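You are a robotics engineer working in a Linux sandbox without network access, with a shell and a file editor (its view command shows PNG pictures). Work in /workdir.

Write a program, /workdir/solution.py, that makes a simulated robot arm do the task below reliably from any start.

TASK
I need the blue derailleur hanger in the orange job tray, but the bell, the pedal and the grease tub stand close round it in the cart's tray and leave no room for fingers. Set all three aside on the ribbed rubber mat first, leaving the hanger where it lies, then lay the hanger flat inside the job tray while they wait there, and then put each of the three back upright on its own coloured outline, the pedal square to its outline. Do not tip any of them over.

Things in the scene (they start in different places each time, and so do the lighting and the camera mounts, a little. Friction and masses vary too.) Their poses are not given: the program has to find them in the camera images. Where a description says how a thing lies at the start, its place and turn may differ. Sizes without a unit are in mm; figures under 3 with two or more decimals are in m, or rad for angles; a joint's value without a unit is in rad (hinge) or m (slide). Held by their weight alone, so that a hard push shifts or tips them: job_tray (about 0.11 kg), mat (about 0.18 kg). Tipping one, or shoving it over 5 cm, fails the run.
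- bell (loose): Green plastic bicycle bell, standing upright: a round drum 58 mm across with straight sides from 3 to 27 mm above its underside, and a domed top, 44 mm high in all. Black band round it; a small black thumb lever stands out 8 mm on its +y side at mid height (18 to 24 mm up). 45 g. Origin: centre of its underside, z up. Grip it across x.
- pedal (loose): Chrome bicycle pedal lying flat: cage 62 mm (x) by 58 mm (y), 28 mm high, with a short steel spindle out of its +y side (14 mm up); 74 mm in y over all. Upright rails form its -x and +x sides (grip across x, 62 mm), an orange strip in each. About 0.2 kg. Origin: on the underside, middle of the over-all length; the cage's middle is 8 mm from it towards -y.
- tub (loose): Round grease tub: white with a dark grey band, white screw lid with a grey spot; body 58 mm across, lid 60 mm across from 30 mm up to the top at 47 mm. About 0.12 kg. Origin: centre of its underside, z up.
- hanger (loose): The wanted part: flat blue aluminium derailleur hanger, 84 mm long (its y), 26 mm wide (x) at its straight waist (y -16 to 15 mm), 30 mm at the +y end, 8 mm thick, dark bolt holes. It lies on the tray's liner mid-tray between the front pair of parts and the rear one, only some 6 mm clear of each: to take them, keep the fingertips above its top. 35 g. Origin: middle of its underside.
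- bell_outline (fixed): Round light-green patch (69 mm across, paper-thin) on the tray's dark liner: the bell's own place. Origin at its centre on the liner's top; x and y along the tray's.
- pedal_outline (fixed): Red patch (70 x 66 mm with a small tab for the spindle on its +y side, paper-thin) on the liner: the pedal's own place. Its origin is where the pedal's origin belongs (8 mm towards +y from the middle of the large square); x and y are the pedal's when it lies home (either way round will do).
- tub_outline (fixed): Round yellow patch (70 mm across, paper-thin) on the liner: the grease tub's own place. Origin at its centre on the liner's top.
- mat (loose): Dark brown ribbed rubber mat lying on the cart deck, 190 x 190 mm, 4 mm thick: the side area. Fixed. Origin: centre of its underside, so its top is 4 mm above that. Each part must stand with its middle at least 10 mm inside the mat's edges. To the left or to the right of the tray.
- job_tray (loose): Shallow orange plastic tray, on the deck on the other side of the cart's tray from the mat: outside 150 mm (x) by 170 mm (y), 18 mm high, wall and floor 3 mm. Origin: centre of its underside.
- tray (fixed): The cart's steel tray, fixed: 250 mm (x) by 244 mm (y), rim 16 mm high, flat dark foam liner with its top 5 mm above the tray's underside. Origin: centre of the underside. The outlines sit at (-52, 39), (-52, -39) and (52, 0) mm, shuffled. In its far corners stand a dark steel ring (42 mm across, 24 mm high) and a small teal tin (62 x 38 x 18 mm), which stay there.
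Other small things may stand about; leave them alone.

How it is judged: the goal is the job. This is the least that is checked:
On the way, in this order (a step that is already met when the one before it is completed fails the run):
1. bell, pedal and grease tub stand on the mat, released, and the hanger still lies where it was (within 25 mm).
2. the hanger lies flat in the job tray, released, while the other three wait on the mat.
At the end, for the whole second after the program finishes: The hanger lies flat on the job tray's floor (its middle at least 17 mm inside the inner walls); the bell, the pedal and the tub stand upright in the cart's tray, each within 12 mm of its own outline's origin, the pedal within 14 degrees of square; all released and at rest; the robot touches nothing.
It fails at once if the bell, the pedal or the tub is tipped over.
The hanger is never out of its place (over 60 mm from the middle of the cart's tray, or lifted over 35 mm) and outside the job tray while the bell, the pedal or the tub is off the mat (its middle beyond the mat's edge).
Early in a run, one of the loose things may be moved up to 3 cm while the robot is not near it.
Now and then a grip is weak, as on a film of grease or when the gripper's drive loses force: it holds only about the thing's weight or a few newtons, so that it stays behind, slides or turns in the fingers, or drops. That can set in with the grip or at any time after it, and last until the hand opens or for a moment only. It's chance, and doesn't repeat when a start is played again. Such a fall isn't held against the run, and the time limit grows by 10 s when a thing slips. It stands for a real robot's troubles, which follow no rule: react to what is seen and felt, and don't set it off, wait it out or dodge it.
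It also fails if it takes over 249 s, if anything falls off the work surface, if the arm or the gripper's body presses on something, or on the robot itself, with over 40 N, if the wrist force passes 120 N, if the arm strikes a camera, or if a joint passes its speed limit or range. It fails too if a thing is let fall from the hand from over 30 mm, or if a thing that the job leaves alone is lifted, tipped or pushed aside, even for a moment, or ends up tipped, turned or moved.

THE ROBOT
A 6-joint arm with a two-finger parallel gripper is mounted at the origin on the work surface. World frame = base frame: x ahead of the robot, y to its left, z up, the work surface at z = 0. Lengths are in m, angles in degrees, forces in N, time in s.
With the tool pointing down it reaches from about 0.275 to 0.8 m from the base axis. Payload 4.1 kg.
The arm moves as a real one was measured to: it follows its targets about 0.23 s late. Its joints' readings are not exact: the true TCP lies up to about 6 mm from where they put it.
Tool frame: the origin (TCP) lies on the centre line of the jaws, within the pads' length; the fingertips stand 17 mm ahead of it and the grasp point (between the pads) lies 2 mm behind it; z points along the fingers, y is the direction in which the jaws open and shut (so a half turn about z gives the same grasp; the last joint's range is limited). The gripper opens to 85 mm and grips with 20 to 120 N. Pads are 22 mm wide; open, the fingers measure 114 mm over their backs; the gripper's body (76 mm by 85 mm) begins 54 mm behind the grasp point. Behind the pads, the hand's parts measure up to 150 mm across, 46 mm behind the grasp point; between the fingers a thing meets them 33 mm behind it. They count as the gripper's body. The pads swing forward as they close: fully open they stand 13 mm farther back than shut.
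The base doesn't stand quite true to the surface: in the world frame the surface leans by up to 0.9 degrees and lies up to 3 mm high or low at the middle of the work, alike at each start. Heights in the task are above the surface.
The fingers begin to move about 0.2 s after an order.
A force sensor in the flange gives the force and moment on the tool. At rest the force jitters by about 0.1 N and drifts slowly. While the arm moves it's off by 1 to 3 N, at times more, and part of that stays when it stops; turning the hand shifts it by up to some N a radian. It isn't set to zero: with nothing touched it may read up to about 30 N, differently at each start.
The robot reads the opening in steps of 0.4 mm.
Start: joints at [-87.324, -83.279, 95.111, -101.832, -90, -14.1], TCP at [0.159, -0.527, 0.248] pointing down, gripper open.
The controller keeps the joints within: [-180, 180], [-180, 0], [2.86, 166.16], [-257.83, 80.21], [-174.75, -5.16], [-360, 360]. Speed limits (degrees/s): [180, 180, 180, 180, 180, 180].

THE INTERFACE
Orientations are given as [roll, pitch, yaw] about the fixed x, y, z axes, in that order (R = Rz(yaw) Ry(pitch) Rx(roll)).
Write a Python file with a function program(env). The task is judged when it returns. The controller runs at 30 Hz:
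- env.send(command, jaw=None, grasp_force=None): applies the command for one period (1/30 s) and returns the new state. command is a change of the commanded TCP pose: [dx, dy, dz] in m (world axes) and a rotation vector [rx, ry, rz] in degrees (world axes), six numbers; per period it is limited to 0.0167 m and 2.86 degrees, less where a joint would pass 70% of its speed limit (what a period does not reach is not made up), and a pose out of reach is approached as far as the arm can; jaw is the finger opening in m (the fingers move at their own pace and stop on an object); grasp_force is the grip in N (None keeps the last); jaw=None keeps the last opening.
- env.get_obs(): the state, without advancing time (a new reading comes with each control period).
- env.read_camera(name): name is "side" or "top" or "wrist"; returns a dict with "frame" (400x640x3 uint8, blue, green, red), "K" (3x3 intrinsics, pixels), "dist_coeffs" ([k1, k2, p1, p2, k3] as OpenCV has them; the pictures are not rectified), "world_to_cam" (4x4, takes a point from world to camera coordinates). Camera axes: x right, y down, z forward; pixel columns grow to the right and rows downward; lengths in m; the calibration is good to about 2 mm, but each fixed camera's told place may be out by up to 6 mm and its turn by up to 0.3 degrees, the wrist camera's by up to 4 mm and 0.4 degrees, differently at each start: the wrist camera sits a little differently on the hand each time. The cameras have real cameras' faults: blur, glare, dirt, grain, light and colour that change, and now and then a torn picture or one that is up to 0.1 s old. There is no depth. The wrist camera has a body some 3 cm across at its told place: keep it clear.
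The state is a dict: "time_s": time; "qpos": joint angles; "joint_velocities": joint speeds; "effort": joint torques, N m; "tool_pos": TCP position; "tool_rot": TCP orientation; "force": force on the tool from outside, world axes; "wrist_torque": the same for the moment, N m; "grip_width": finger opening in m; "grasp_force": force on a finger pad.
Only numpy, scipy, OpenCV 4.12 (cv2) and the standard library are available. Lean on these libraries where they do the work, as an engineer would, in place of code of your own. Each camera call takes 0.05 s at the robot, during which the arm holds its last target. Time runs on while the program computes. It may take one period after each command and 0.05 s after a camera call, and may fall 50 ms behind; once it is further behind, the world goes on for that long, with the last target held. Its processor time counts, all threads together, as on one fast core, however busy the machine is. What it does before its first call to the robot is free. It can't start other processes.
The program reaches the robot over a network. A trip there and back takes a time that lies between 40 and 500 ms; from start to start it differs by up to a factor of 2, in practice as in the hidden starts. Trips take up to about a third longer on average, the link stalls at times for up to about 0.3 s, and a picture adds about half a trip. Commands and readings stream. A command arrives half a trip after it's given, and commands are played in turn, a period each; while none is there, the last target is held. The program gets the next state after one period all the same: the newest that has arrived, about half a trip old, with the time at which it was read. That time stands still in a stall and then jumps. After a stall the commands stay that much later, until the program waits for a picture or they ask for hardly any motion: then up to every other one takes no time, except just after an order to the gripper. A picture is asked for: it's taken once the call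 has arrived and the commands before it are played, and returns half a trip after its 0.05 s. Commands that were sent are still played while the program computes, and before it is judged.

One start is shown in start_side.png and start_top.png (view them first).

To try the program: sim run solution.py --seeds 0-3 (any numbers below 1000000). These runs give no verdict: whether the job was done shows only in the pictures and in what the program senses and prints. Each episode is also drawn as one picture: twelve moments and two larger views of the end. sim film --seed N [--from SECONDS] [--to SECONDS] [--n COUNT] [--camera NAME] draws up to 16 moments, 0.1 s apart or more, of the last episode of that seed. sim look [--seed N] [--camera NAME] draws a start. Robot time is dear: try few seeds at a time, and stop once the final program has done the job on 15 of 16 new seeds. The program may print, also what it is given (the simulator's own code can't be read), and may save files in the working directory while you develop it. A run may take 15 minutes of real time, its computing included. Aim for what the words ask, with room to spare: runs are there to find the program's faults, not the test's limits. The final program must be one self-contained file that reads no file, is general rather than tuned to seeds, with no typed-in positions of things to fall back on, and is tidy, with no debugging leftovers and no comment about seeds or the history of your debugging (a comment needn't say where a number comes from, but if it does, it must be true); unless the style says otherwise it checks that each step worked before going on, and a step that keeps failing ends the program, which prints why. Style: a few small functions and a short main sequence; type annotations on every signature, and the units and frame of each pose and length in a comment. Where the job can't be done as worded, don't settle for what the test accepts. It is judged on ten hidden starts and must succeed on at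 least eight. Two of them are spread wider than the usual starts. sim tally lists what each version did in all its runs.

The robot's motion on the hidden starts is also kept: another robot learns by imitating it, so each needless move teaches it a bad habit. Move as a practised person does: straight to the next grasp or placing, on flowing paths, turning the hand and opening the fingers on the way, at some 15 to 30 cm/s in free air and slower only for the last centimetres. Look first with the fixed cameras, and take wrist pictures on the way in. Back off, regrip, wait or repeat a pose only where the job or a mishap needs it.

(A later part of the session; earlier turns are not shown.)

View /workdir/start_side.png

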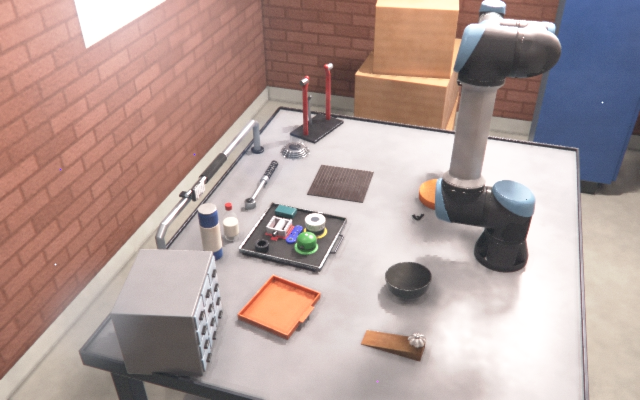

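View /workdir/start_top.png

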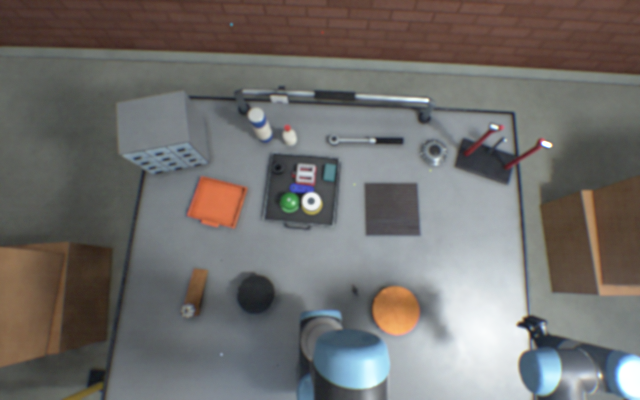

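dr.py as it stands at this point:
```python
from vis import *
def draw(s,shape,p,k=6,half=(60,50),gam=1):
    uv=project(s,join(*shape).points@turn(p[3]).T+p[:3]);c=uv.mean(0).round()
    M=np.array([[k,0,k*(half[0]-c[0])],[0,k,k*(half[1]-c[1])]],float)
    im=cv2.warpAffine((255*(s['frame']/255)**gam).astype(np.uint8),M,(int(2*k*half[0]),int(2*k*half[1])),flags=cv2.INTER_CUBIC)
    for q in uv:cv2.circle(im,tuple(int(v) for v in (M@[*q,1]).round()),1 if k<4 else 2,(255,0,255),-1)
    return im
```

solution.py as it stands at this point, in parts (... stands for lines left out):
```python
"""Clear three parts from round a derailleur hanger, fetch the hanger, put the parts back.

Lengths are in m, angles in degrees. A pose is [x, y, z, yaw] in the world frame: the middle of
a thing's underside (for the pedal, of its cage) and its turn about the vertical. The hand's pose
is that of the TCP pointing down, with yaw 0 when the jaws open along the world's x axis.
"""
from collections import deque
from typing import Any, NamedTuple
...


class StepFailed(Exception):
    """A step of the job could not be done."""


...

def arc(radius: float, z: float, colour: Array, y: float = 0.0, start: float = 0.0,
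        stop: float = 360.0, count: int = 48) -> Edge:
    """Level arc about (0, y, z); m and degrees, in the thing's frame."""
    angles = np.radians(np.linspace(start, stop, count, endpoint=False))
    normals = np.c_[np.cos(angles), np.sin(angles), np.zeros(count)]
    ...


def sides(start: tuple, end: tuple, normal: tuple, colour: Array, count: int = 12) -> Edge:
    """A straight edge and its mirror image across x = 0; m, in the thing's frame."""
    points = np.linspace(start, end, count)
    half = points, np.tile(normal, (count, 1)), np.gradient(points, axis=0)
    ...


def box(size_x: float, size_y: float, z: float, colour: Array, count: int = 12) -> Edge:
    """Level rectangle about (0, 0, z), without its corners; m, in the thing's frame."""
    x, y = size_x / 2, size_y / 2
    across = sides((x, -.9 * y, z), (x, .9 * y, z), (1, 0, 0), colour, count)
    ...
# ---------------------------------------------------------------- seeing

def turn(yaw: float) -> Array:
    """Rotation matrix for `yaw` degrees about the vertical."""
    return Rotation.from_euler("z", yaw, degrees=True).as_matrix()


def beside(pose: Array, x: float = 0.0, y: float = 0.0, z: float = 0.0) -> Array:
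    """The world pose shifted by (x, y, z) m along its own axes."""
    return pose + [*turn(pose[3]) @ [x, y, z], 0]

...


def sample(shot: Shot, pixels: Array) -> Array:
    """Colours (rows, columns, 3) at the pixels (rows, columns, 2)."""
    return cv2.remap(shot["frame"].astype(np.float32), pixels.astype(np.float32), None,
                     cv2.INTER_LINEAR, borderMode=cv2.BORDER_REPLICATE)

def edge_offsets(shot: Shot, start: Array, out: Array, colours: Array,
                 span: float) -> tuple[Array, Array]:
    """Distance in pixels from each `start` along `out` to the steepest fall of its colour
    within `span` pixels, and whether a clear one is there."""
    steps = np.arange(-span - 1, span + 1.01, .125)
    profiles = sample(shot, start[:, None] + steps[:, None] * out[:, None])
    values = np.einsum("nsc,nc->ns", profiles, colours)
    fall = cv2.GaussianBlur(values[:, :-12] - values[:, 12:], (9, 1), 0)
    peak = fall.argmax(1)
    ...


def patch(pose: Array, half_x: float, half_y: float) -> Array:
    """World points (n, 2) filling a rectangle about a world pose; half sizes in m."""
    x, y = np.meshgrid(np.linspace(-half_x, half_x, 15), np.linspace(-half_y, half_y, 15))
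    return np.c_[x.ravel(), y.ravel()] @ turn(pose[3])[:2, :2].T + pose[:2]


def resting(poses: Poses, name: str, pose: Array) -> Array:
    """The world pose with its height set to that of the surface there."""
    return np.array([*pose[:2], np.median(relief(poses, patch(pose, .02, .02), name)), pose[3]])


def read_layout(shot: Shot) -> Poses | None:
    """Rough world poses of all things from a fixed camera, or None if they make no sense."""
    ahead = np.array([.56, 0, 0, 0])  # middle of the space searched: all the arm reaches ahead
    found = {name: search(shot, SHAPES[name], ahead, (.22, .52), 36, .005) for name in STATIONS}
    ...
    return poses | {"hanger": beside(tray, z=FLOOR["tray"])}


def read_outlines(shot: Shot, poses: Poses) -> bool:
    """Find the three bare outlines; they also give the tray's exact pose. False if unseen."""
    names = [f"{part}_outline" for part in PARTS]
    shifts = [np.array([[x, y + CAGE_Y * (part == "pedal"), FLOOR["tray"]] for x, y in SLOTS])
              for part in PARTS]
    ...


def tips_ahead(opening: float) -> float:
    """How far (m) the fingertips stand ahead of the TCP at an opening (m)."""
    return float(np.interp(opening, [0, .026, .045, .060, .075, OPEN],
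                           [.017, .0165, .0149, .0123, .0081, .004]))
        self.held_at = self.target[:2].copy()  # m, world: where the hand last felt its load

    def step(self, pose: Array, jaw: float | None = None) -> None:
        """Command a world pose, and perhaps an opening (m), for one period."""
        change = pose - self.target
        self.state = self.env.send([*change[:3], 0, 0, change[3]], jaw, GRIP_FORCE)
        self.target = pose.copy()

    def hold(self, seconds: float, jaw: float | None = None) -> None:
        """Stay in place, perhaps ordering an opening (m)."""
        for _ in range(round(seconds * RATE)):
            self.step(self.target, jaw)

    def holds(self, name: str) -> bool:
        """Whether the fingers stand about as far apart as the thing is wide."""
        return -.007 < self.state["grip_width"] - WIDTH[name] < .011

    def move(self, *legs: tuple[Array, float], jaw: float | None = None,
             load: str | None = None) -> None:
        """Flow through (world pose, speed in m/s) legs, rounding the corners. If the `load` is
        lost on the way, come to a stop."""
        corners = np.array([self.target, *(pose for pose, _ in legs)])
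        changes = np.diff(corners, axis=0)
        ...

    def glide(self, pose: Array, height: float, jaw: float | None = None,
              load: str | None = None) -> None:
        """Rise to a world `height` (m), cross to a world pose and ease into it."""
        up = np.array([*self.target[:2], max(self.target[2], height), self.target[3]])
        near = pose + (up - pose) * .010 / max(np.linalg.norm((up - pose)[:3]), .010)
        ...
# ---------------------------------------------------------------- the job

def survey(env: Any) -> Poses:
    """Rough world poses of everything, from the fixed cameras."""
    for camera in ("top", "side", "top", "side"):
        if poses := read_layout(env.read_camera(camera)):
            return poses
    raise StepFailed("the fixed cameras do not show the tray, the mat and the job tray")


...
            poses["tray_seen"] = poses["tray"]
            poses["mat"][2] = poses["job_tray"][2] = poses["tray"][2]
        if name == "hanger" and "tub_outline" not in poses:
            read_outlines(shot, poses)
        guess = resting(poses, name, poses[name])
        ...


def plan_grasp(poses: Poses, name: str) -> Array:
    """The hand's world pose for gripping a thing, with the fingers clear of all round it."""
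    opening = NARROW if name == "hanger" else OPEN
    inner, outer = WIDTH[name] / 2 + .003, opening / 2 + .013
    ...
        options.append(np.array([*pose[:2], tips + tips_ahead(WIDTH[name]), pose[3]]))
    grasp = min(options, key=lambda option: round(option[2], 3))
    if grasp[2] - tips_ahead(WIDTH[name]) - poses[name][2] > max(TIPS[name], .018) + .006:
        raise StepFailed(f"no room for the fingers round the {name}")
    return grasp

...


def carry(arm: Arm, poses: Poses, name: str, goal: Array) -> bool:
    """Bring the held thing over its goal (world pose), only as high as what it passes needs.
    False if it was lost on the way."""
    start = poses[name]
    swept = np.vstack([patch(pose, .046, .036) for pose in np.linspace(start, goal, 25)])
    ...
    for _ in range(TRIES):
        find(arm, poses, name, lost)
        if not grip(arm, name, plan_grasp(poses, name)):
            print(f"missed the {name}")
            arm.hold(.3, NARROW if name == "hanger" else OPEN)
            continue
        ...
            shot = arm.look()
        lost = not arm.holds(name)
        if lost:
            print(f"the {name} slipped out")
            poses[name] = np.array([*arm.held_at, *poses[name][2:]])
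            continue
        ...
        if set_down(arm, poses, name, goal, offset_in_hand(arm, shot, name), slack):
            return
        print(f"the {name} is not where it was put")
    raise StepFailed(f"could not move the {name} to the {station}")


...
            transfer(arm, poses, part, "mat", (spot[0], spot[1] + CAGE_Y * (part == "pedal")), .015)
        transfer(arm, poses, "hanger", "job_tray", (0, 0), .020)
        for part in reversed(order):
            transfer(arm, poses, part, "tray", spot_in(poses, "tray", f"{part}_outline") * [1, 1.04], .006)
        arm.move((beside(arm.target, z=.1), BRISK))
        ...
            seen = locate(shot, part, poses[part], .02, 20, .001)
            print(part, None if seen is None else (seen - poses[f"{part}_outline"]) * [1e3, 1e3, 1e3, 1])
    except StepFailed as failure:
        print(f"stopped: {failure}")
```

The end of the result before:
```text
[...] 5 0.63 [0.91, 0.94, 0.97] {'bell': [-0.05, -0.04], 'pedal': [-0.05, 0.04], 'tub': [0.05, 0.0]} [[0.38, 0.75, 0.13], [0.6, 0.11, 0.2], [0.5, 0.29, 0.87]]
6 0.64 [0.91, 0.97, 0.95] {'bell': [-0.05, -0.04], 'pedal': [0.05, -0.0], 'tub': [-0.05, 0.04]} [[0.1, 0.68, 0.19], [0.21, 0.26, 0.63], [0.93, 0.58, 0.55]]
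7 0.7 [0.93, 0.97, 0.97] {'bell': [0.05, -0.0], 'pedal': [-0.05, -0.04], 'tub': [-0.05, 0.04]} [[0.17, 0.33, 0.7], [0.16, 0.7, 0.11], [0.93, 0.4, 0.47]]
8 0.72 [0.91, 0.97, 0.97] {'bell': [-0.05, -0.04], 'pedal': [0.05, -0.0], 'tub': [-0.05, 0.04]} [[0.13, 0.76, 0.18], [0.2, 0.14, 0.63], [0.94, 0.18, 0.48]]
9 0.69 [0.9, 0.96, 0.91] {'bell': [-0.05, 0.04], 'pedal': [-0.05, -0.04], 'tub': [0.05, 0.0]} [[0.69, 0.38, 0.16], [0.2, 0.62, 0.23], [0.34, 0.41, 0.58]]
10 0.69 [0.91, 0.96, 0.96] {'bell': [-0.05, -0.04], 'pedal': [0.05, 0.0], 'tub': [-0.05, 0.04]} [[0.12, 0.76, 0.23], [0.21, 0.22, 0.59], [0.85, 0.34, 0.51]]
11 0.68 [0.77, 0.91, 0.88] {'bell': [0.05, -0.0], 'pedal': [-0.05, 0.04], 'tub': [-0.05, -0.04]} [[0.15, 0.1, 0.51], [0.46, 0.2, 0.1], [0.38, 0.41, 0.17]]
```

```bash
cd /workdir; cat solution.py wrap.py > dev.py; time sim run dev.py --seeds 1
cat > an.py <<'E'
import pickle,sys,numpy as np,cv2
import solution as so
from dr import draw
np.set_printoptions(precision=1,suppress=True,linewidth=170)
mm=np.array([1e3,1e3,1e3,1])
def load(t): return pickle.load(open(f'd/run_{t}.pkl','rb'))
if __name__=='__main__':
    S,L,E=load(sys.argv[1]);ims=[]
    for e in E:
        s=dict(S[e['i']],world_to_cam=e['w2c']);n=e['name'];o=s['obs']
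        x=''
        if n!='outlines':
            cell=.003 if n in so.STATIONS else .0015;rd=n.startswith(so.ROUND)
            p,sc=so.search(s,so.SHAPES[n],e['guess'],(e['reach'],)*2,0 if rd else e['swing'],cell);p,q=so.fit(s,so.SHAPES[n],p,(.005,.005,e['z_give'],.01 if rd else 3))
            x=f'{(p-e["guess"])*mm} sc {sc:.2f} sh {q:.2f}'
            im=draw(s,so.SHAPES[n],p,*((1,(160,120)) if n in so.STATIONS else (2,(80,60))),gam=.8);cv2.putText(im,f"{e['i']} {n}",(3,15),0,.5,(0,255,255));ims.append(im)
        print(e['i'],f"t{o['time_s']:.1f}",n,None if e['r'] is None else e['r']*mm,x,f"w {o['grip_width']*1e3:.1f} fz {o['force'][2]-L[0][2]['force'][2]:.1f}")
    while len(ims)%6:ims.append(ims[0]*0)
    cv2.imwrite('d/m.png',np.vstack([np.hstack(ims[i:i+6]) for i in range(0,len(ims),6)]))
E
python3 an.py $(ls -t d/run_* | head -1 | grep -o '[0-9]\{6\}')
```

View /workdir/d/m.png

```text
seed 1: ran (59.31 s, 0.28 s of it while the program computed)
  peaks (forces smoothed over 0.04 s; joint_speed as a share of its limit): {'wrist_N': 21.04, 'joint_speed': 0.25}
  printed:
    bell [-0.3  1.7  0.6 -0. ]
    pedal [1.1 1.2 2.6 0. ]
    tub [-0.   0.7 -4.3 -0. ]
    tag 858070
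seed 1 drawn, picture: /workdir/pics/film_3_1.png
1 run
2 t4.5 tray [578.9  92.3   3.7   6.1] [ 8.9 -2.7  3.7  1.3] sc 0.80 sh 0.70 w 84.9 fz -0.0
2 t4.5 bell [519.4 122.7   9.3   4.8] [ 4.5 -6.8  0.6  0. ] sc 0.84 sh 0.84 w 84.9 fz -0.0
3 t8.3 mat [537.8 354.5   6.3   0.1] [ -2.2 -20.5   2.6   0.1] sc 0.77 sh 0.84 w 56.5 fz -0.5
3 t8.3 bell [488.9 413.2  47.1  -0. ] [-0.5 -0.5 -0.1 -0. ] sc 0.87 sh 0.68 w 56.5 fz -0.5
4 t9.9 bell [486.2 401.5  13.    0.1] [ 0.4  0.1  2.7 -0. ] sc 0.88 sh 0.74 w 84.9 fz 0.4
5 t12.5 tub [529.2  45.7   4.4   4.8] [ 7.7 -6.1 -4.3 -0. ] sc 0.90 sh 0.94 w 84.9 fz 0.4
6 t16.2 mat [537.  351.8   6.    0.7] [-0.8 -2.7 -0.3  0.6] sc 0.47 sh 0.52 w 58.9 fz -1.5
6 t16.2 tub [487.9 297.2  42.4   0.1] [-0.2 -0.   0.1 -0. ] sc 0.95 sh 0.67 w 58.9 fz -1.5
7 t17.7 tub [484.5 301.6   7.7   0.7] [-1.  -2.6 -2.3  0. ] sc 0.94 sh 0.65 w 84.9 fz -0.0
8 t19.8 pedal [629.2  88.5  11.    7.4] [  7.4 -10.9   2.3   2.6] sc 0.90 sh 0.84 w 84.9 fz -0.1
9 t23.5 mat [536.3 351.9   6.7   0.5] [-0.7  0.1  0.7 -0.1] sc 0.49 sh 0.58 w 61.2 fz -2.1
9 t23.5 pedal [590.6 335.2  46.6   1.5] [-0.5 -0.  -2.1  0.8] sc 0.79 sh 0.71 w 61.2 fz -2.1
10 t24.9 pedal [589.1 344.4  12.    0.7] [ 0.8 -0.   1.3  0.1] sc 0.89 sh 0.71 w 84.9 fz 0.2
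11 t27.2 outlines [577.7  90.7   4.    6.6]  w 84.9 fz -0.1
11 t27.2 hanger [577.9  85.9   9.    7.6] [ 7.9 -9.1  0.   2.8] sc 0.98 sh 1.00 w 84.9 fz -0.1
12 t31.2 job_tray [ 537.5 -238.2    4.7    7.4] [ 12.5 -13.2   1.    0.2] sc 0.68 sh 0.26 w 24.9 fz -0.3
12 t31.2 hanger [ 527.3 -213.4   46.2    7.2] [-0.1 -0.2 -0.7  0. ] sc 0.98 sh 0.93 w 24.9 fz -0.3
13 t32.7 hanger [ 537.5 -237.8    2.4    7.4] [-0.   0.4 -5.2 -0. ] sc 0.99 sh 1.00 w 50.2 fz 0.6
14 t36.1 pedal [589.  344.4  12.7   0.6] [-0.1  0.   2.  -0. ] sc 0.91 sh 0.81 w 84.9 fz 0.0
15 t39.8 pedal [628.8  99.4  49.6   6.7] [ 0.4 -0.1 -0.9  0. ] sc 0.71 sh 0.73 w 61.2 fz -2.1
16 t41.3 pedal [630.5  88.   11.2   6.9] [ 0.2 -0.5  2.3  0.3] sc 0.86 sh 0.77 w 84.9 fz 0.5
17 t43.5 tub [484.7 302.4   6.4   0.7] [ 0.1  0.8 -4.3 -0. ] sc 0.97 sh 0.94 w 84.9 fz 0.2
18 t47.1 tub [529.5  51.5  45.2   6.6] [ 0.2 -0.7  0.9 -0. ] sc 0.96 sh 0.70 w 58.9 fz -1.4
19 t48.6 tub [529.5  47.2   5.    6.6] [-1.1  2.8 -3.9 -0. ] sc 0.92 sh 0.70 w 84.9 fz 0.5
20 t51.1 bell [486.  399.8  15.9   0.1] [-0.1 -1.7  5.1  0. ] sc 0.90 sh 0.93 w 84.9 fz -0.3
21 t54.9 bell [520.1 136.4  49.5   6.6] [-0.1  2.5 -4.4  0. ] sc 0.88 sh 0.71 w 56.1 fz -0.4
22 t56.4 bell [521.1 124.8   9.9   6.6] [-0.3 -0.2  0.9 -0. ] sc 0.84 sh 0.78 w 84.9 fz 0.6
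23 t57.8 bell [521.2 125.2   9.6   6.6] [ 0.2  0.3 -0.3 -0. ] sc 0.84 sh 0.90 w 84.9 fz 0.1
23 t57.8 pedal [631.4  89.9  11.5   6.6] [ 0.8  2.   0.3 -0.3] sc 0.86 sh 0.82 w 84.9 fz 0.1
23 t57.8 tub [530.5  46.7   4.6   6.6] [ 0.9 -0.6 -0.4  0. ] sc 0.98 sh 1.00 w 84.9 fz 0.1

real	4m4.368s
user	0m0.087s
sys	0m0.011s
```

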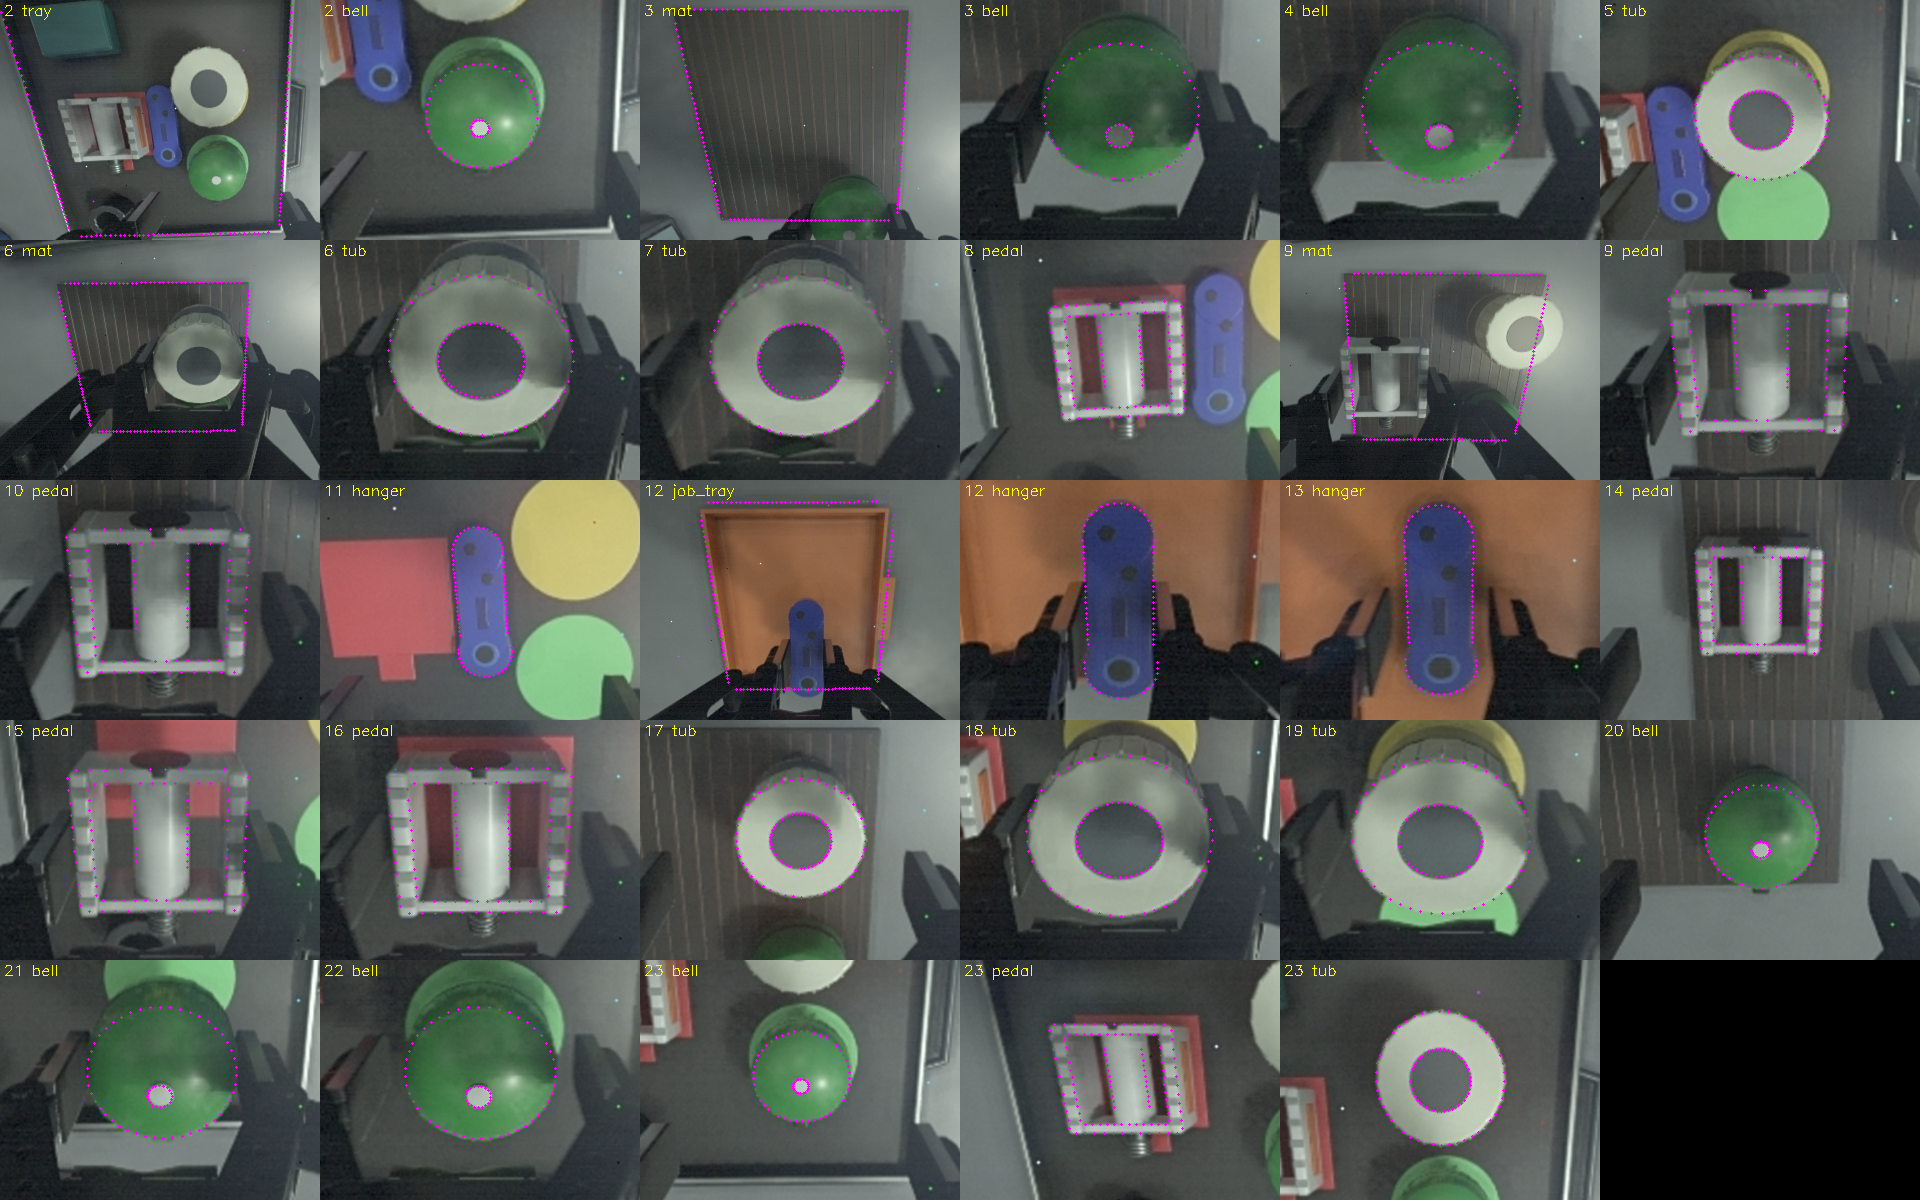

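```bash
cd /workdir; cat > solution.py <<'E'
"""Clear three parts from round a derailleur hanger, fetch the hanger, put the parts back.

Lengths are in m, angles in degrees. A pose is [x, y, z, yaw] in the world frame: the middle of
a thing's underside (for the pedal, of its cage) and its turn about the vertical. The hand's pose
is that of the TCP pointing down; the hand's frame has z up and the jaws opening along x.
"""
from collections import deque
from typing import Any, Callable, NamedTuple

import cv2
import numpy as np
from scipy.interpolate import make_interp_spline
from scipy.optimize import least_squares, linear_sum_assignment
from scipy.signal import windows
from scipy.spatial.transform import Rotation

Array = np.ndarray
Shot = dict[str, Any]     # a picture with its calibration, as env.read_camera gives it
Poses = dict[str, Array]  # last known world pose of each thing
Study = Callable[[Shot, Poses], bool]  # improves the poses from a picture; False if it cannot

STATIONS = ("tray", "mat", "job_tray")
PARTS = ("bell", "pedal", "tub")
ROUND = ("bell", "tub", "bell_outline", "tub_outline")
WIDTH = {"bell": .058, "pedal": .062, "tub": .060, "hanger": .026}  # m, between the pads
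TIPS = {"bell": .014, "pedal": .014, "tub": .022, "hanger": .002}   # m, fingertips over underside
FLOOR = {"tray": .005, "mat": .004, "job_tray": .003}               # m, over the station's underside
SLACK = {"tray": (.006, 7), "mat": (.012, 20), "job_tray": (.025, 45)}  # m and degrees off a goal
SLOTS = np.array([[-.052, .039], [-.052, -.039], [.052, 0]])  # m, outlines in the tray's frame
MIDDLE_Y = {"bell": 0, "pedal": -.008, "tub": 0}  # m, from a part's origin to its middle
# Blocks, each covering those before it: owner, then x, y, size x, size y, top (m, owner's frame).
BLOCKS = [("mat", 0, 0, .190, .190, .004),
          ("job_tray", 0, 0, .154, .174, .018), ("job_tray", 0, 0, .140, .160, .003),
          ("tray", 0, 0, .254, .248, .016), ("tray", 0, 0, .240, .234, .005),
          ("tray", .088, .090, .064, .064, .029), ("tray", .082, -.090, .076, .056, .023),
          ("hanger", 0, 0, .028, .084, .008), ("pedal", 0, .008, .062, .074, .028),
          ("bell", 0, 0, .058, .058, .044), ("tub", 0, 0, .060, .060, .047)]

RATE = 30                          # control periods a second
FAST, BRISK, SLOW = .28, .17, .06  # m/s: across, up or down, the last centimetre
TURN_SPEED = 60                    # degrees/s
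OPEN = .085                        # m, full opening
OPENING = {"bell": OPEN, "pedal": OPEN, "tub": OPEN, "hanger": .050}  # m, to take or let go
GRIP_FORCE = 30                    # N
STIFFNESS = 13000                  # N/m, of the arm pressing down
HOVER = .085                       # m, TCP over the surface when looking before a grasp
TRIES = 5


class StepFailed(Exception):
    """A step of the job could not be done."""


def turn(yaw: float) -> Array:
    """Rotation matrix for `yaw` degrees about the vertical."""
    return Rotation.from_euler("z", yaw, degrees=True).as_matrix()


def beside(pose: Array, x: float = 0.0, y: float = 0.0, z: float = 0.0) -> Array:
    """The world pose shifted by (x, y, z) m along its own axes."""
    return pose + [*turn(pose[3]) @ [x, y, z], 0]


def seen_from(frame: Array, place: Array) -> Array:
    """Where a world point or pose lies (x, y, z in m) in the frame of a world pose."""
    return turn(-frame[3]) @ (place[:3] - frame[:3])


# ---------------------------------------------------------------- what things look like

class Edge(NamedTuple):
    """A visible contour, in its thing's frame."""
    points: Array    # (n, 3), m
    normals: Array   # (n, 3), unit vectors pointing outward
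    tangents: Array  # (n, 3), directions along the contour
    colour: Array    # weights on blue, green, red whose sum is higher inside than outside


def arc(radius: float, z: float, colour: Array, y: float = 0.0, start: float = 0.0,
        stop: float = 360.0, count: int = 48) -> Edge:
    """Level arc about (0, y, z); m and degrees, in the thing's frame."""
    angles = np.radians(np.linspace(start, stop, count, endpoint=False))
    normals = np.c_[np.cos(angles), np.sin(angles), np.zeros(count)]
    return Edge(radius * normals + [0, y, z], normals, np.cross([0, 0, 1], normals), colour)


def sides(start: tuple, end: tuple, normal: tuple, colour: Array, count: int = 12) -> Edge:
    """A straight edge and its mirror image across x = 0; m, in the thing's frame."""
    points = np.linspace(start, end, count)
    half = points, np.tile(normal, (count, 1)), np.gradient(points, axis=0)
    return Edge(*(np.r_[rows, rows * [-1, 1, 1]] for rows in half), colour)


def join(*edges: Edge) -> Edge:
    """One contour out of several, with the colour of the first."""
    return Edge(*map(np.vstack, zip(*(edge[:3] for edge in edges))), edges[0].colour)


def box(size_x: float, size_y: float, z: float, colour: Array, count: int = 12) -> Edge:
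    """Level rectangle about (0, 0, z), without its corners; m, in the thing's frame."""
    x, y = size_x / 2, size_y / 2
    across = sides((x, -.9 * y, z), (x, .9 * y, z), (1, 0, 0), colour, count)
    along = sides((y, -.9 * x, z), (y, .9 * x, z), (1, 0, 0), colour, count)
    return join(across, Edge(*(rows[:, [1, 0, 2]] for rows in along[:3]), colour))


LIGHT, BLUE, GREEN, RED, YELLOW, ORANGE = np.array(
    [[.33, .33, .33], [1, -.5, -.5], [-.5, 1, -.5], [-.5, -.5, 1], [-1, .5, .5], [-1, 0, 1]],
    np.float32)
SHAPES = {  # m, each in its own frame; the pads in the hand's
    "tray": [box(.2475, .2415, .016, -LIGHT, 40)],
    "mat": [box(.190, .190, .004, -LIGHT, 40)],
    "job_tray": [box(.150, .170, .018, ORANGE, 40)],
    "bell": [arc(.0272, .032, GREEN), arc(.0041, .044, -GREEN, count=20)],
    "tub": [arc(.0298, .047, LIGHT), arc(.0140, .047, -LIGHT)],
    "pedal": [box(.062, .058, .026, LIGHT), box(.049, .048, .026, -LIGHT),
              sides((.010, -.016, .016), (.010, .016, .016), (1, 0, 0), LIGHT)],
    "hanger": [join(sides((.013, -.028, .008), (.013, .016, .008), (1, 0, 0), BLUE, 20),
                    arc(.015, .008, BLUE, .027, -10, 200, 20),
                    arc(.013, .008, BLUE, -.029, 190, 360, 16))],
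    "bell_outline": [arc(.0345, 0, GREEN)],
    "tub_outline": [arc(.035, 0, YELLOW)],
    "pedal_outline": [box(.070, .066, 0, RED)],
    "open_pads": [sides((.0427, -.006, -.004), (.0427, .007, -.004), (-1, 0, 0), -LIGHT),
                  sides((.0427, .011, .001), (.0427, .011, .012), (-1, 0, 0), -LIGHT),
                  sides((.0490, -.011, .001), (.0490, -.011, .006), (1, 0, 0), -LIGHT),
                  sides((.0440, -.010, -.0015), (.0480, -.010, -.0015), (0, -1, 0), -LIGHT)],
}


# ---------------------------------------------------------------- finding things in pictures

def project(shot: Shot, points: Array) -> Array:
    """Pixels (..., 2) of world points (..., 3), m. These lenses distort by k1 alone."""
    seen = points @ shot["world_to_cam"][:3, :3].T + shot["world_to_cam"][:3, 3]
    rays = seen[..., :2] / seen[..., 2:]
    rays *= 1 + shot["dist_coeffs"][0] * (rays ** 2).sum(-1, keepdims=True)
    return rays * np.diag(shot["K"])[:2] + shot["K"][:2, 2]


def sample(shot: Shot, pixels: Array) -> Array:
    """Colours (rows, columns, 3) at the pixels (rows, columns, 2)."""
    return cv2.remap(shot["frame"].astype(np.float32), pixels.astype(np.float32), None,
                     cv2.INTER_LINEAR, borderMode=cv2.BORDER_REPLICATE)


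def search(shot: Shot, shape: list[Edge], guess: Array, reach: tuple, swing: float,
           cell: float) -> tuple[Array, float]:
    """Best world pose, and its score up to 1, within `reach` (world x, y in m) and `swing`
    degrees of `guess`. Edge directions are matched in plan views with pixels of `cell` m."""
    rim = int(np.linalg.norm(join(*shape).points[:, :2], axis=1).max() / cell) + 2
    half = (np.array(reach) / cell).astype(int)
    x, y = np.meshgrid(*(guess[i] + cell * np.arange(-half[i] - rim, half[i] + rim + 1)
                         for i in (0, 1)))
    yaws = guess[3] + np.linspace(-swing, swing, 1 + 2 * int(np.ceil(swing * rim / 85)))
    scores = np.zeros((len(yaws), 2 * half[1] + 1, 2 * half[0] + 1), np.float32)
    for edge in shape:
        z = np.full_like(x, guess[2] + edge.points[:, 2].mean())
        plan = cv2.GaussianBlur(sample(shot, project(shot, np.dstack([x, y, z]))), (0, 0), 1)
        slope = -np.dstack([cv2.Sobel(plan @ edge.colour, -1, *d) for d in ((1, 0), (0, 1))]) / 8
        slope /= np.hypot(np.linalg.norm(slope, axis=2), .04 * plan @ LIGHT + .5)[..., None]
        for score, yaw in zip(scores, yaws):
            flat = turn(yaw)[:2].T
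            column, row = np.rint(edge.points @ flat / cell).astype(int).T + rim
            template = np.zeros((2 * rim + 1, 2 * rim + 1, 2), np.float32)
            np.add.at(template, (row, column), edge.normals @ flat / len(row))
            score += cv2.matchTemplate(slope, template, cv2.TM_CCORR) / len(shape)
    best, row, column = np.unravel_index(scores.argmax(), scores.shape)
    xy = guess[:2] + cell * ([column, row] - half)
    return np.array([*xy, guess[2], yaws[best]]), float(scores.max())


def edge_offsets(shot: Shot, start: Array, out: Array, colours: Array,
                 span: float) -> tuple[Array, Array]:
    """Distance in pixels from each `start` along `out` to the steepest fall of its colour
    within `span` pixels, and whether a clear one is there."""
    steps = np.arange(-span - 1, span + 1.01, .125)
    profiles = sample(shot, start[:, None] + steps[:, None] * out[:, None])
    values = np.einsum("nsc,nc->ns", profiles, colours)
    fall = cv2.GaussianBlur(values[:, :-12] - values[:, 12:], (9, 1), 0)
    peak = fall.argmax(1)
    clear = fall.max(1) > .05 * profiles.mean((1, 2)) + 2
    return steps[6 + peak], clear & (peak > 0) & (peak < fall.shape[1] - 1)


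def fit(shot: Shot, shape: list[Edge], guess: Array, give: tuple,
        spans: tuple = (4, 2.5, 2)) -> tuple[Array, float]:
    """World pose refined on the edges found within `spans` pixels, and the share of the contour
    that fits. `give` is how far x, y, z (m) and yaw (degrees) may be from `guess`."""
    points, normals, tangents, _ = join(*shape)
    colours = np.vstack([np.tile(edge.colour, (len(edge.points), 1)) for edge in shape])

    def pixels(shift: Array, local: Array = points) -> Array:
        pose = guess + shift * give
        return project(shot, local @ turn(pose[3]).T + pose[:3])

    def misses(shift: Array) -> Array:
        return np.r_[((pixels(shift) - target) * out).sum(1)[found], shift]

    shift = np.zeros(4)
    for span in spans:
        start = pixels(shift)
        out = (pixels(shift, points + 1e-3 * tangents) - start) @ [[0, 1], [-1, 0]]
        out *= np.sign((out * (pixels(shift, points + 1e-3 * normals) - start)).sum(1))[:, None]
        out /= np.linalg.norm(out, axis=1, keepdims=True) + 1e-12
        offsets, found = edge_offsets(shot, start, out, colours, span)
        target = start + offsets[:, None] * out
        shift = least_squares(misses, shift, loss="cauchy", f_scale=span / 4, max_nfev=8).x
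    return guess + shift * give, float((abs(misses(shift)[:-4]) < 1.2).sum() / len(points))


def locate(shot: Shot, name: str, guess: Array, reach: float, swing: float = 20.0,
           z_give: float = 1e-5) -> Array | None:
    """World pose of a thing in a wrist picture, or None if it is not within `reach` m and
    `swing` degrees of the world pose `guess`. Its height may be off by about `z_give` m."""
    swing = 0 if name in ROUND else swing
    cell, least, spans = (.004, .3, (9, 6, 3, 2)) if name in STATIONS else (.0015, .55, (4, 2.5, 2))
    pose, score = search(shot, SHAPES[name], guess, (reach, reach), swing, cell)
    pose, share = fit(shot, SHAPES[name], pose, (.005, .005, z_give, 3 if swing else 1e-3), spans)
    return pose if score > least and share > .3 else None


# ---------------------------------------------------------------- the scene

def read_layout(shot: Shot) -> Poses | None:
    """Rough world poses of all things from a fixed camera, or None if they make no sense."""
    middle, reach = np.array([.54, 0, 0, 0]), (.24, .54)  # m, world: the arm's reach ahead
    found = {name: search(shot, SHAPES[name], middle, reach, 36, .005) for name in STATIONS}
    poses = {name: pose for name, (pose, _) in found.items()}
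    mat_y, job_y = (seen_from(poses["tray"], poses[name])[1] for name in ("mat", "job_tray"))
    if min(score for _, score in found.values()) < .45 or mat_y * job_y > -.18 ** 2:
        return None
    slots = [beside(poses["tray"], x, y, FLOOR["tray"]) for x, y in SLOTS]
    scores = [[search(shot, SHAPES[part][:2], slot, (.014, .014), 0, .002)[1] for slot in slots]
              for part in PARTS]
    for part, index in zip(PARTS, linear_sum_assignment(scores, maximize=True)[1]):
        poses[part] = beside(slots[index], y=MIDDLE_Y[part])
    return poses | {"hanger": beside(poses["tray"], z=FLOOR["tray"])}


def survey(env: Any) -> Poses:
    """Rough world poses of everything, from the fixed cameras."""
    for camera in ("top", "side", "top", "side"):
        if poses := read_layout(env.read_camera(camera)):
            return poses
    raise StepFailed("the fixed cameras do not show the tray, the mat and the job tray")


def study_tray(shot: Shot, poses: Poses) -> bool:
    """Measure the tray in a wrist picture and shift all rough poses along with it."""
    tray = locate(shot, "tray", poses["tray"], .03, 6, .005)
    if tray is not None:
        shift = tray - poses["tray"]
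        poses.update({name: pose + shift for name, pose in poses.items()})
    return tray is not None


def study_outlines(shot: Shot, poses: Poses) -> bool:
    """Find the three bare outlines in a wrist picture; they give the tray's exact pose too."""
    names = [f"{part}_outline" for part in PARTS]
    spots = np.array([[[x, y + MIDDLE_Y[part], FLOOR["tray"]] for x, y in SLOTS] for part in PARTS])
    scores = [[search(shot, SHAPES[name], beside(poses["tray"], *spot), (.012, .012), 0, .0015)[1]
               for spot in row] for name, row in zip(names, spots)]
    spots = spots[linear_sum_assignment(scores, maximize=True)]
    pattern = [edge._replace(points=edge.points + spot)
               for name, spot in zip(names, spots) for edge in SHAPES[name]]
    tray, score = search(shot, pattern, poses["tray"], (.012, .012), 2, .002)
    tray, share = fit(shot, pattern, tray, (.005, .005, .004, 3))
    if score < .45 or share < .4:
        return False
    poses.update({name: beside(tray, *spot) for name, spot in zip(names, spots)}, tray=tray)
    mat, job_tray = poses["mat"], poses["job_tray"]
    job_tray[2] = tray[2] + (mat[2] - tray[2]) * (job_tray[1] - tray[1]) / (mat[1] - tray[1])
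    return True


def patch(pose: Array, half_x: float, half_y: float) -> Array:
    """World points (n, 2) filling a rectangle about a world pose; half sizes in m."""
    x, y = np.meshgrid(np.linspace(-half_x, half_x, 15), np.linspace(-half_y, half_y, 15))
    return np.c_[x.ravel(), y.ravel()] @ turn(pose[3])[:2, :2].T + pose[:2]


def relief(poses: Poses, points: Array, without: tuple) -> Array:
    """World height (m) of what stands under each world point (n, 2), leaving out some things."""
    _, ys, zs, _ = np.array(sorted((poses[name] for name in STATIONS), key=lambda p: p[1])).T
    heights = np.interp(points[:, 1], ys, zs)
    for owner, x, y, size_x, size_y, top in BLOCKS:
        if owner not in without:
            local = (points - poses[owner][:2]) @ turn(poses[owner][3])[:2, :2] - [x, y]
            heights[(abs(local) < [size_x / 2, size_y / 2]).all(1)] = poses[owner][2] + top
    return heights


def resting(poses: Poses, pose: Array) -> Array:
    """The world pose with its height set to that of the surface there."""
    floor = np.median(relief(poses, patch(pose, .025, .025), (*PARTS, "hanger")))
    return np.array([*pose[:2], floor, pose[3]])


# ---------------------------------------------------------------- the arm

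def tips_ahead(opening: float) -> float:
    """How far (m) the fingertips stand ahead of the TCP at an opening (m)."""
    return float(np.interp(opening, [0, .026, .045, .060, .075, OPEN],
                           [.017, .0165, .0149, .0123, .0081, .004]))


def camera_place(shot: Shot) -> Array:
    """Where the camera was for a picture (m, world)."""
    return np.linalg.inv(shot["world_to_cam"])[:3, 3]


class Arm:
    """The robot, with its hand pointing down."""

    def __init__(self, env: Any) -> None:
        self.env = env
        self.state = env.get_obs()
        self.target = np.array([*self.state["tool_pos"], self.state["tool_rot"][2] + 90])  # world
        self.held_at = self.target[:2]   # m, world: where the fingers last felt their load
        self.eye = np.zeros(3)           # m, hand's frame: the wrist camera's told place
        self.eye_error = np.zeros(3)     # m, hand's frame: its told less its true place

    def step(self, pose: Array, jaw: float | None = None) -> None:
        """Command a world pose, and perhaps an opening (m), for one period."""
        change = pose - self.target
        self.state = self.env.send([*change[:3], 0, 0, change[3]], jaw, GRIP_FORCE)
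        self.target = pose

    def hold(self, seconds: float, jaw: float | None = None) -> None:
        """Stay in place, perhaps ordering an opening (m)."""
        for _ in range(round(seconds * RATE)):
            self.step(self.target, jaw)

    def holds(self, name: str) -> bool:
        """Whether the fingers stand about as far apart as the thing is wide."""
        return -.008 < self.state["grip_width"] - WIDTH[name] < .010

    def move(self, *legs: tuple[Array, float], jaw: float | None = None,
             load: str | None = None) -> None:
        """Flow through (world pose, speed in m/s) legs, rounding the corners. If the `load` is
        lost on the way, come to a stop."""
        corners = np.array([self.target, *(pose for pose, _ in legs)])
        changes = np.diff(corners, axis=0)
        seconds = np.maximum(np.linalg.norm(changes[:, :3], axis=1) / [v for _, v in legs],
                             abs(changes[:, 3]) / TURN_SPEED) + 1e-6
        ticks = np.r_[0, np.cumsum(seconds)] * RATE
        line = make_interp_spline(ticks, corners, k=1)
        path = deque([*line(np.arange(1, ticks[-1])), corners[-1]])
        weights = windows.hann(14)[1:-1]
        recent = deque([self.target] * len(weights), len(weights))
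        while path or np.ptp(recent, axis=0).any():
            recent.append(path.popleft() if path else recent[-1])
            self.step(np.average(recent, axis=0, weights=weights), jaw)
            if load and self.holds(load):
                self.held_at = self.state["tool_pos"][:2]
            elif load:
                path.clear()

    def glide(self, pose: Array, height: float, jaw: float | None = None,
              load: str | None = None) -> None:
        """Rise to a world `height` (m), cross to a world pose and ease into it."""
        up = beside(self.target, z=max(0, height - self.target[2]))
        near = pose + (up - pose) * .010 / max(np.linalg.norm((up - pose)[:3]), .010)
        self.move((up, BRISK), (near, FAST), (pose, SLOW), jaw=jaw, load=load)

    def lower(self, pose: Array, jaw: float | None = None) -> None:
        """Go down to a world pose, in line with it for the last 30 mm, and let the arm arrive."""
        above = beside(pose, z=np.clip(self.target[2] - pose[2], .008, .030))
        self.move((above, BRISK), (beside(pose, z=.008), BRISK), (pose, SLOW), jaw=jaw)
        self.hold(.07)

    def look(self) -> Shot:
        """A wrist picture with corrected calibration, and the hand's world pose as "hand"."""
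        shot = self.env.read_camera("wrist")
        self.state = self.env.get_obs()
        hand = beside(np.array([*camera_place(shot), self.target[3]]), *-self.eye)
        correction = np.eye(4)
        correction[:3, 3] = turn(hand[3]) @ self.eye_error
        return {**shot, "world_to_cam": shot["world_to_cam"] @ correction, "hand": hand}

    def calibrate(self) -> None:
        """Learn, at rest, where the wrist camera really sits from how it sees the open pads."""
        for _ in range(TRIES):
            shot = self.look()
            self.eye = seen_from(self.target, camera_place(shot))
            pads, share = fit(shot, SHAPES["open_pads"], self.target, (.004, .004, .004, 1e-3),
                              (9, 6, 3, 2))
            error = seen_from(self.target, pads)
            if share > .7 and abs(error).max() < .007:
                self.eye_error = error
                return
        print("the pads are not seen clearly: using the wrist camera's told place")


# ---------------------------------------------------------------- the steps

def find(arm: Arm, poses: Poses, name: str, lost: bool, study: Study | None) -> None:
    """Go over a thing and measure its pose, letting `study` use the picture first. If it was
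    `lost` on the way or is not there, look further about, from higher up if need be."""
    misses = 0
    for _ in range(TRIES + 2):
        guess = resting(poses, poses[name])
        over = beside(guess, z=HOVER + .045 * np.clip(misses - 1, 0, 3))
        arm.glide(over, guess[2] + HOVER - .012, OPEN)
        arm.hold(.1)
        shot = arm.look()
        if study and study(shot, poses):
            study = None
        reach, swing = (.09 + .03 * misses, 90) if lost or misses else (.042, 20)
        pose = None if study else locate(shot, name, resting(poses, poses[name]), reach, swing)
        if pose is None:
            misses += 1
            continue
        floor = resting(poses, pose)
        if abs(floor[2] - pose[2]) > .001:
            pose = fit(shot, SHAPES[name], floor, (.005, .005, 1e-5, 1e-3), (6, 3, 2))[0]
        poses[name], lost, misses = pose, False, 0
        if np.linalg.norm((pose - over)[:2]) < .05:
            return
    raise StepFailed("cannot make out the tray" if study else f"cannot find the {name} right way up")


def plan_grasp(poses: Poses, name: str) -> Array:
    """The hand's world pose for gripping a thing, with the fingers clear of all round it."""
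    thing = poses[name]
    if name in ROUND:
        options = [thing + [0, 0, 0, swing] for swing in (0, 20, -20, 40, -40, 60, -60, 90)]
    else:
        options = [beside(thing, y=shift) for shift in (0, .010, -.010, .020, -.020)]
    inner, outer = WIDTH[name] / 2 + .003, OPENING[name] / 2 + .013  # m, a finger's sweep

    def tips(pose: Array) -> float:
        fingers = [patch(beside(pose, side * (inner + outer) / 2), (outer - inner) / 2, .012)
                   for side in (-1, 1)]
        return max(thing[2] + TIPS[name], relief(poses, np.vstack(fingers), (name,)).max() + .002)

    lowest = min(map(tips, options))
    if lowest - thing[2] > max(TIPS[name], .018) + .006:
        raise StepFailed(f"no room for the fingers round the {name}")
    grasp = next(pose for pose in options if tips(pose) < lowest + .002)
    return beside(grasp, z=tips(grasp) - thing[2] + tips_ahead(WIDTH[name]))


def grip(arm: Arm, name: str, grasp: Array) -> Shot:
    """Go down to the world pose `grasp` and close the fingers; a picture of the grip."""
    arm.lower(grasp, OPENING[name])
    arm.hold(.45, 0)
    shot = arm.look()
    for _ in range(RATE):
        if arm.state["grasp_force"] > GRIP_FORCE / 2:
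            break
        arm.hold(1 / RATE)
    return shot


def carry(arm: Arm, poses: Poses, name: str, goal: Array) -> Shot | None:
    """Bring the held thing over its goal (world pose), only as high as what it passes needs.
    A picture from there, or None if it slipped out on the way."""
    start = poses[name]
    swept = np.vstack([patch(pose, .046, .036) for pose in np.linspace(start, goal, 25)])
    lift = max(.038, relief(poses, swept, (name,)).max() + .015 - start[2])
    over = beside(goal, *-seen_from(arm.target, start))
    over[2] = arm.target[2] + lift
    arm.held_at = start[:2]
    arm.glide(over, over[2], load=name)
    shot = arm.look() if arm.holds(name) else None
    return shot if arm.holds(name) else None


def slide_in_hand(name: str, offset: Array, before: Shot, after: Shot) -> Array:
    """How far (m, hand's frame) a thing gripped at `offset` (the same) slid between pictures."""
    seen = []
    for shot in (before, after):
        pose = locate(shot, name, beside(shot["hand"], *offset), .018, 0, .008)
        if pose is None:
            return np.zeros(3)
        seen.append(seen_from(shot["hand"], pose))
    slide = seen[1] - seen[0]
    if np.linalg.norm(slide) < .003:
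        return np.zeros(3)
    print(f"the {name} slid in the fingers")
    return np.array([0, slide[1], np.clip(slide[2], -TIPS[name], 0)])


def set_down(arm: Arm, poses: Poses, name: str, goal: Array, offset: Array) -> bool:
    """Set the thing held at `offset` (m, hand's frame) down on the world pose `goal`, let go
    and note where it stands. False if it is not seen there."""
    arm.lower(beside(goal, *-offset))
    arm.hold(.3, OPENING[name])
    seen = locate(arm.look(), name, goal, .03)
    poses[name] = goal if seen is None else seen
    return seen is not None


def goal_of(poses: Poses, station: str, spot: Array) -> Array:
    """World pose of a thing standing at `spot` (x, y in m, the station's frame)."""
    return beside(poses[station], *spot, FLOOR[station])


def stands_at(poses: Poses, name: str, station: str, spot: Array) -> bool:
    """Whether a thing was last seen near enough to `spot` (x, y in m, the station's frame)."""
    miss = poses[name] - goal_of(poses, station, spot)
    distance, angle = SLACK[station]
    return np.linalg.norm(miss[:2]) < distance and (name in ROUND or abs(miss[3]) < angle)


def transfer(arm: Arm, poses: Poses, name: str, station: str, spot: Array,
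             study: Study | None = None) -> None:
    """Move a thing to `spot` (x, y in m, the station's frame), taking it anew after a mishap."""
    lost, trim = False, 0.0  # trim: m, added to the grasp's height after a miss
    for _ in range(TRIES):
        find(arm, poses, name, lost, study)
        if stands_at(poses, name, station, spot):
            return
        lost, study, free = False, None, arm.state["force"][2]
        gripped = grip(arm, name, beside(plan_grasp(poses, name), z=trim))
        if not arm.holds(name):
            print(f"missed the {name}")
            pressing = arm.state["force"][2] - free
            trim += pressing / STIFFNESS if pressing > 8 else -.0015
            arm.hold(.3, OPENING[name])
            continue
        offset = seen_from(arm.target, poses[name])
        if name == "hanger":
            offset[2] = -TIPS[name] - tips_ahead(WIDTH[name])
        shot = carry(arm, poses, name, goal_of(poses, station, spot))
        if shot is None:
            print(f"the {name} slipped out")
            lost, poses[name] = True, np.array([*arm.held_at, *poses[name][2:]])
            continue
        if station != "tray":
            seen = locate(shot, station, poses[station], .045, 14, .005)
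            poses[station] = poses[station] if seen is None else seen
        offset += slide_in_hand(name, offset, gripped, shot)
        if (set_down(arm, poses, name, goal_of(poses, station, spot), offset)
                and stands_at(poses, name, station, spot)):
            return
        print(f"the {name} is not seen where it was put")
    raise StepFailed(f"could not move the {name} to the {station}")


def mat_spots(poses: Poses) -> dict[str, Array]:
    """Each part's spot (x, y in m, the mat's frame), in the order of clearing. The parts keep
    their arrangement, a little wider, so that none has to pass over another."""
    side = np.sign(seen_from(poses["tray"], poses["mat"])[1])
    order = sorted(PARTS, key=lambda part: seen_from(poses["tray"], poses[part]) @ [1, -side, 0])
    return {part: slot * [1, 1.2 * side] + [0, MIDDLE_Y[part]] for part, slot in zip(order, SLOTS)}


def home_spot(poses: Poses, part: str) -> Array:
    """A part's outline (x, y in m, the tray's frame), with the close front pair eased apart."""
    return seen_from(poses["tray"], poses[f"{part}_outline"])[:2] * [1, 1.04]


def finish(arm: Arm, poses: Poses) -> None:
    """Draw the hand up, check that all three parts stand home and put right any that does not."""
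    arm.move((beside(arm.target, z=.1), BRISK))
    arm.hold(.1)
    shot = arm.look()
    for part in PARTS:
        seen = locate(shot, part, poses[part], .03)
        poses[part] = poses[part] if seen is None else seen
        if seen is None or not stands_at(poses, part, "tray", home_spot(poses, part)):
            transfer(arm, poses, part, "tray", home_spot(poses, part))
            arm.move((beside(poses[part], z=HOVER), BRISK))
        miss = np.linalg.norm((poses[part] - poses[f"{part}_outline"])[:2])
        print(f"the {part} stands {1000 * miss:.1f} mm from the middle of its outline")


def program(env: Any) -> None:
    """Clear the parts on to the mat, move the hanger to the job tray, put the parts back."""
    arm = Arm(env)
    try:
        poses = survey(env)
        arm.calibrate()
        spots = mat_spots(poses)
        for (part, spot), study in zip(spots.items(), (study_tray, None, None)):
            transfer(arm, poses, part, "mat", spot, study)
        transfer(arm, poses, "hanger", "job_tray", np.zeros(2), study_outlines)
        for part in reversed(spots):
            transfer(arm, poses, part, "tray", home_spot(poses, part))
        finish(arm, poses)
    except StepFailed as failure:
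        print(f"stopped: {failure}")
E
sed -i 's/read_outlines/study_outlines/g; s/z_give=.004/z_give=1e-5/' wrap.py
python3 - <<'E'
s=open('/workdir/an.py').read()
s=s.replace("cell=.003 if","cell=.004 if").replace("rd=n.startswith(so.ROUND)","rd=n in so.ROUND or not e['swing']").replace("(.005,.005,e['z_give'],.01 if rd else 3))","(.005,.005,e['z_give'],.001 if rd else 3),(9,6,3,2) if n in so.STATIONS else (4,2.5,2))")
s=s.replace("% 6","% 6")
open('/workdir/an.py','w').write(s)
E
sed -i 's/from vis/from solution/' dr.py
python3 an.py 858070 | grep -E "tray|mat"; cat solution.py wrap.py > dev.py; time sim run dev.py --seeds 8,11,4,3
```

```text
2 t4.5 tray [578.9  92.3   3.7   6.1] [ 8.8 -2.7  3.7  1.3] sc 0.76 sh 0.74 w 84.9 fz -0.0
3 t8.3 mat [537.8 354.5   6.3   0.1] [ -2.2 -20.5   2.7   0.1] sc 0.76 sh 0.85 w 56.5 fz -0.5
6 t16.2 mat [537.  351.8   6.    0.7] [-0.8 -2.7 -0.2  0.6] sc 0.50 sh 0.53 w 58.9 fz -1.5
9 t23.5 mat [536.3 351.9   6.7   0.5] [ 0.1  0.2 -1.3 -0.2] sc 0.47 sh 0.60 w 61.2 fz -2.1
12 t31.2 job_tray [ 537.5 -238.2    4.7    7.4] [14.6 -9.6 -3.7  0.3] sc 0.72 sh 0.65 w 24.9 fz -0.3
seed 8: ran (64.33 s, 0.61 s of it while the program computed)
  peaks (forces smoothed over 0.04 s; joint_speed as a share of its limit): {'wrist_N': 40.57, 'joint_speed': 0.25}
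  printed:
    the bell stands 2.4 mm from the middle of its outline
    the pedal stands 1.1 mm from the middle of its outline
    the tub stands 2.8 mm from the middle of its outline
    tag 473962
seed 11: ran (71.89 s, 0.89 s of it while the program computed)
  peaks (forces smoothed over 0.04 s; joint_speed as a share of its limit): {'wrist_N': 23.33, 'joint_speed': 0.27}
  printed:
    the pedal slipped out
    the bell stands 1.1 mm from the middle of its outline
    the pedal stands 2.1 mm from the middle of its outline
    the tub stands 0.7 mm from the middle of its outline
    tag 629331
seed 4: ran (71.93 s, 0.53 s of it while the program computed)
  peaks (forces smoothed over 0.04 s; joint_speed as a share of its limit): {'wrist_N': 14.53, 'joint_speed': 0.26}
  printed:
    the bell slipped out
    the bell stands 1.1 mm from the middle of its outline
    the pedal stands 0.6 mm from the middle of its outline
    the tub stands 1.9 mm from the middle of its outline
    tag 922577
seed 3: ran (71.15 s, 0.62 s of it while the program computed)
  peaks (forces smoothed over 0.04 s; joint_speed as a share of its limit): {'wrist_N': 21.7, 'joint_speed': 0.24}
  printed:
    the bell stands 0.8 mm from the middle of its outline
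    the pedal stands 2.8 mm from the middle of its outline
    the tub stands 0.6 mm from the middle of its outline
    tag 496056
seed 3 drawn, picture: /workdir/pics/film_7_3.png
seed 4 drawn, picture: /workdir/pics/film_7_4.png
seed 8 drawn, picture: /workdir/pics/film_7_8.png
seed 11 drawn, picture: /workdir/pics/film_7_11.png
4 run

real	4m6.588s
user	0m0.036s
sys	0m0.017s
```

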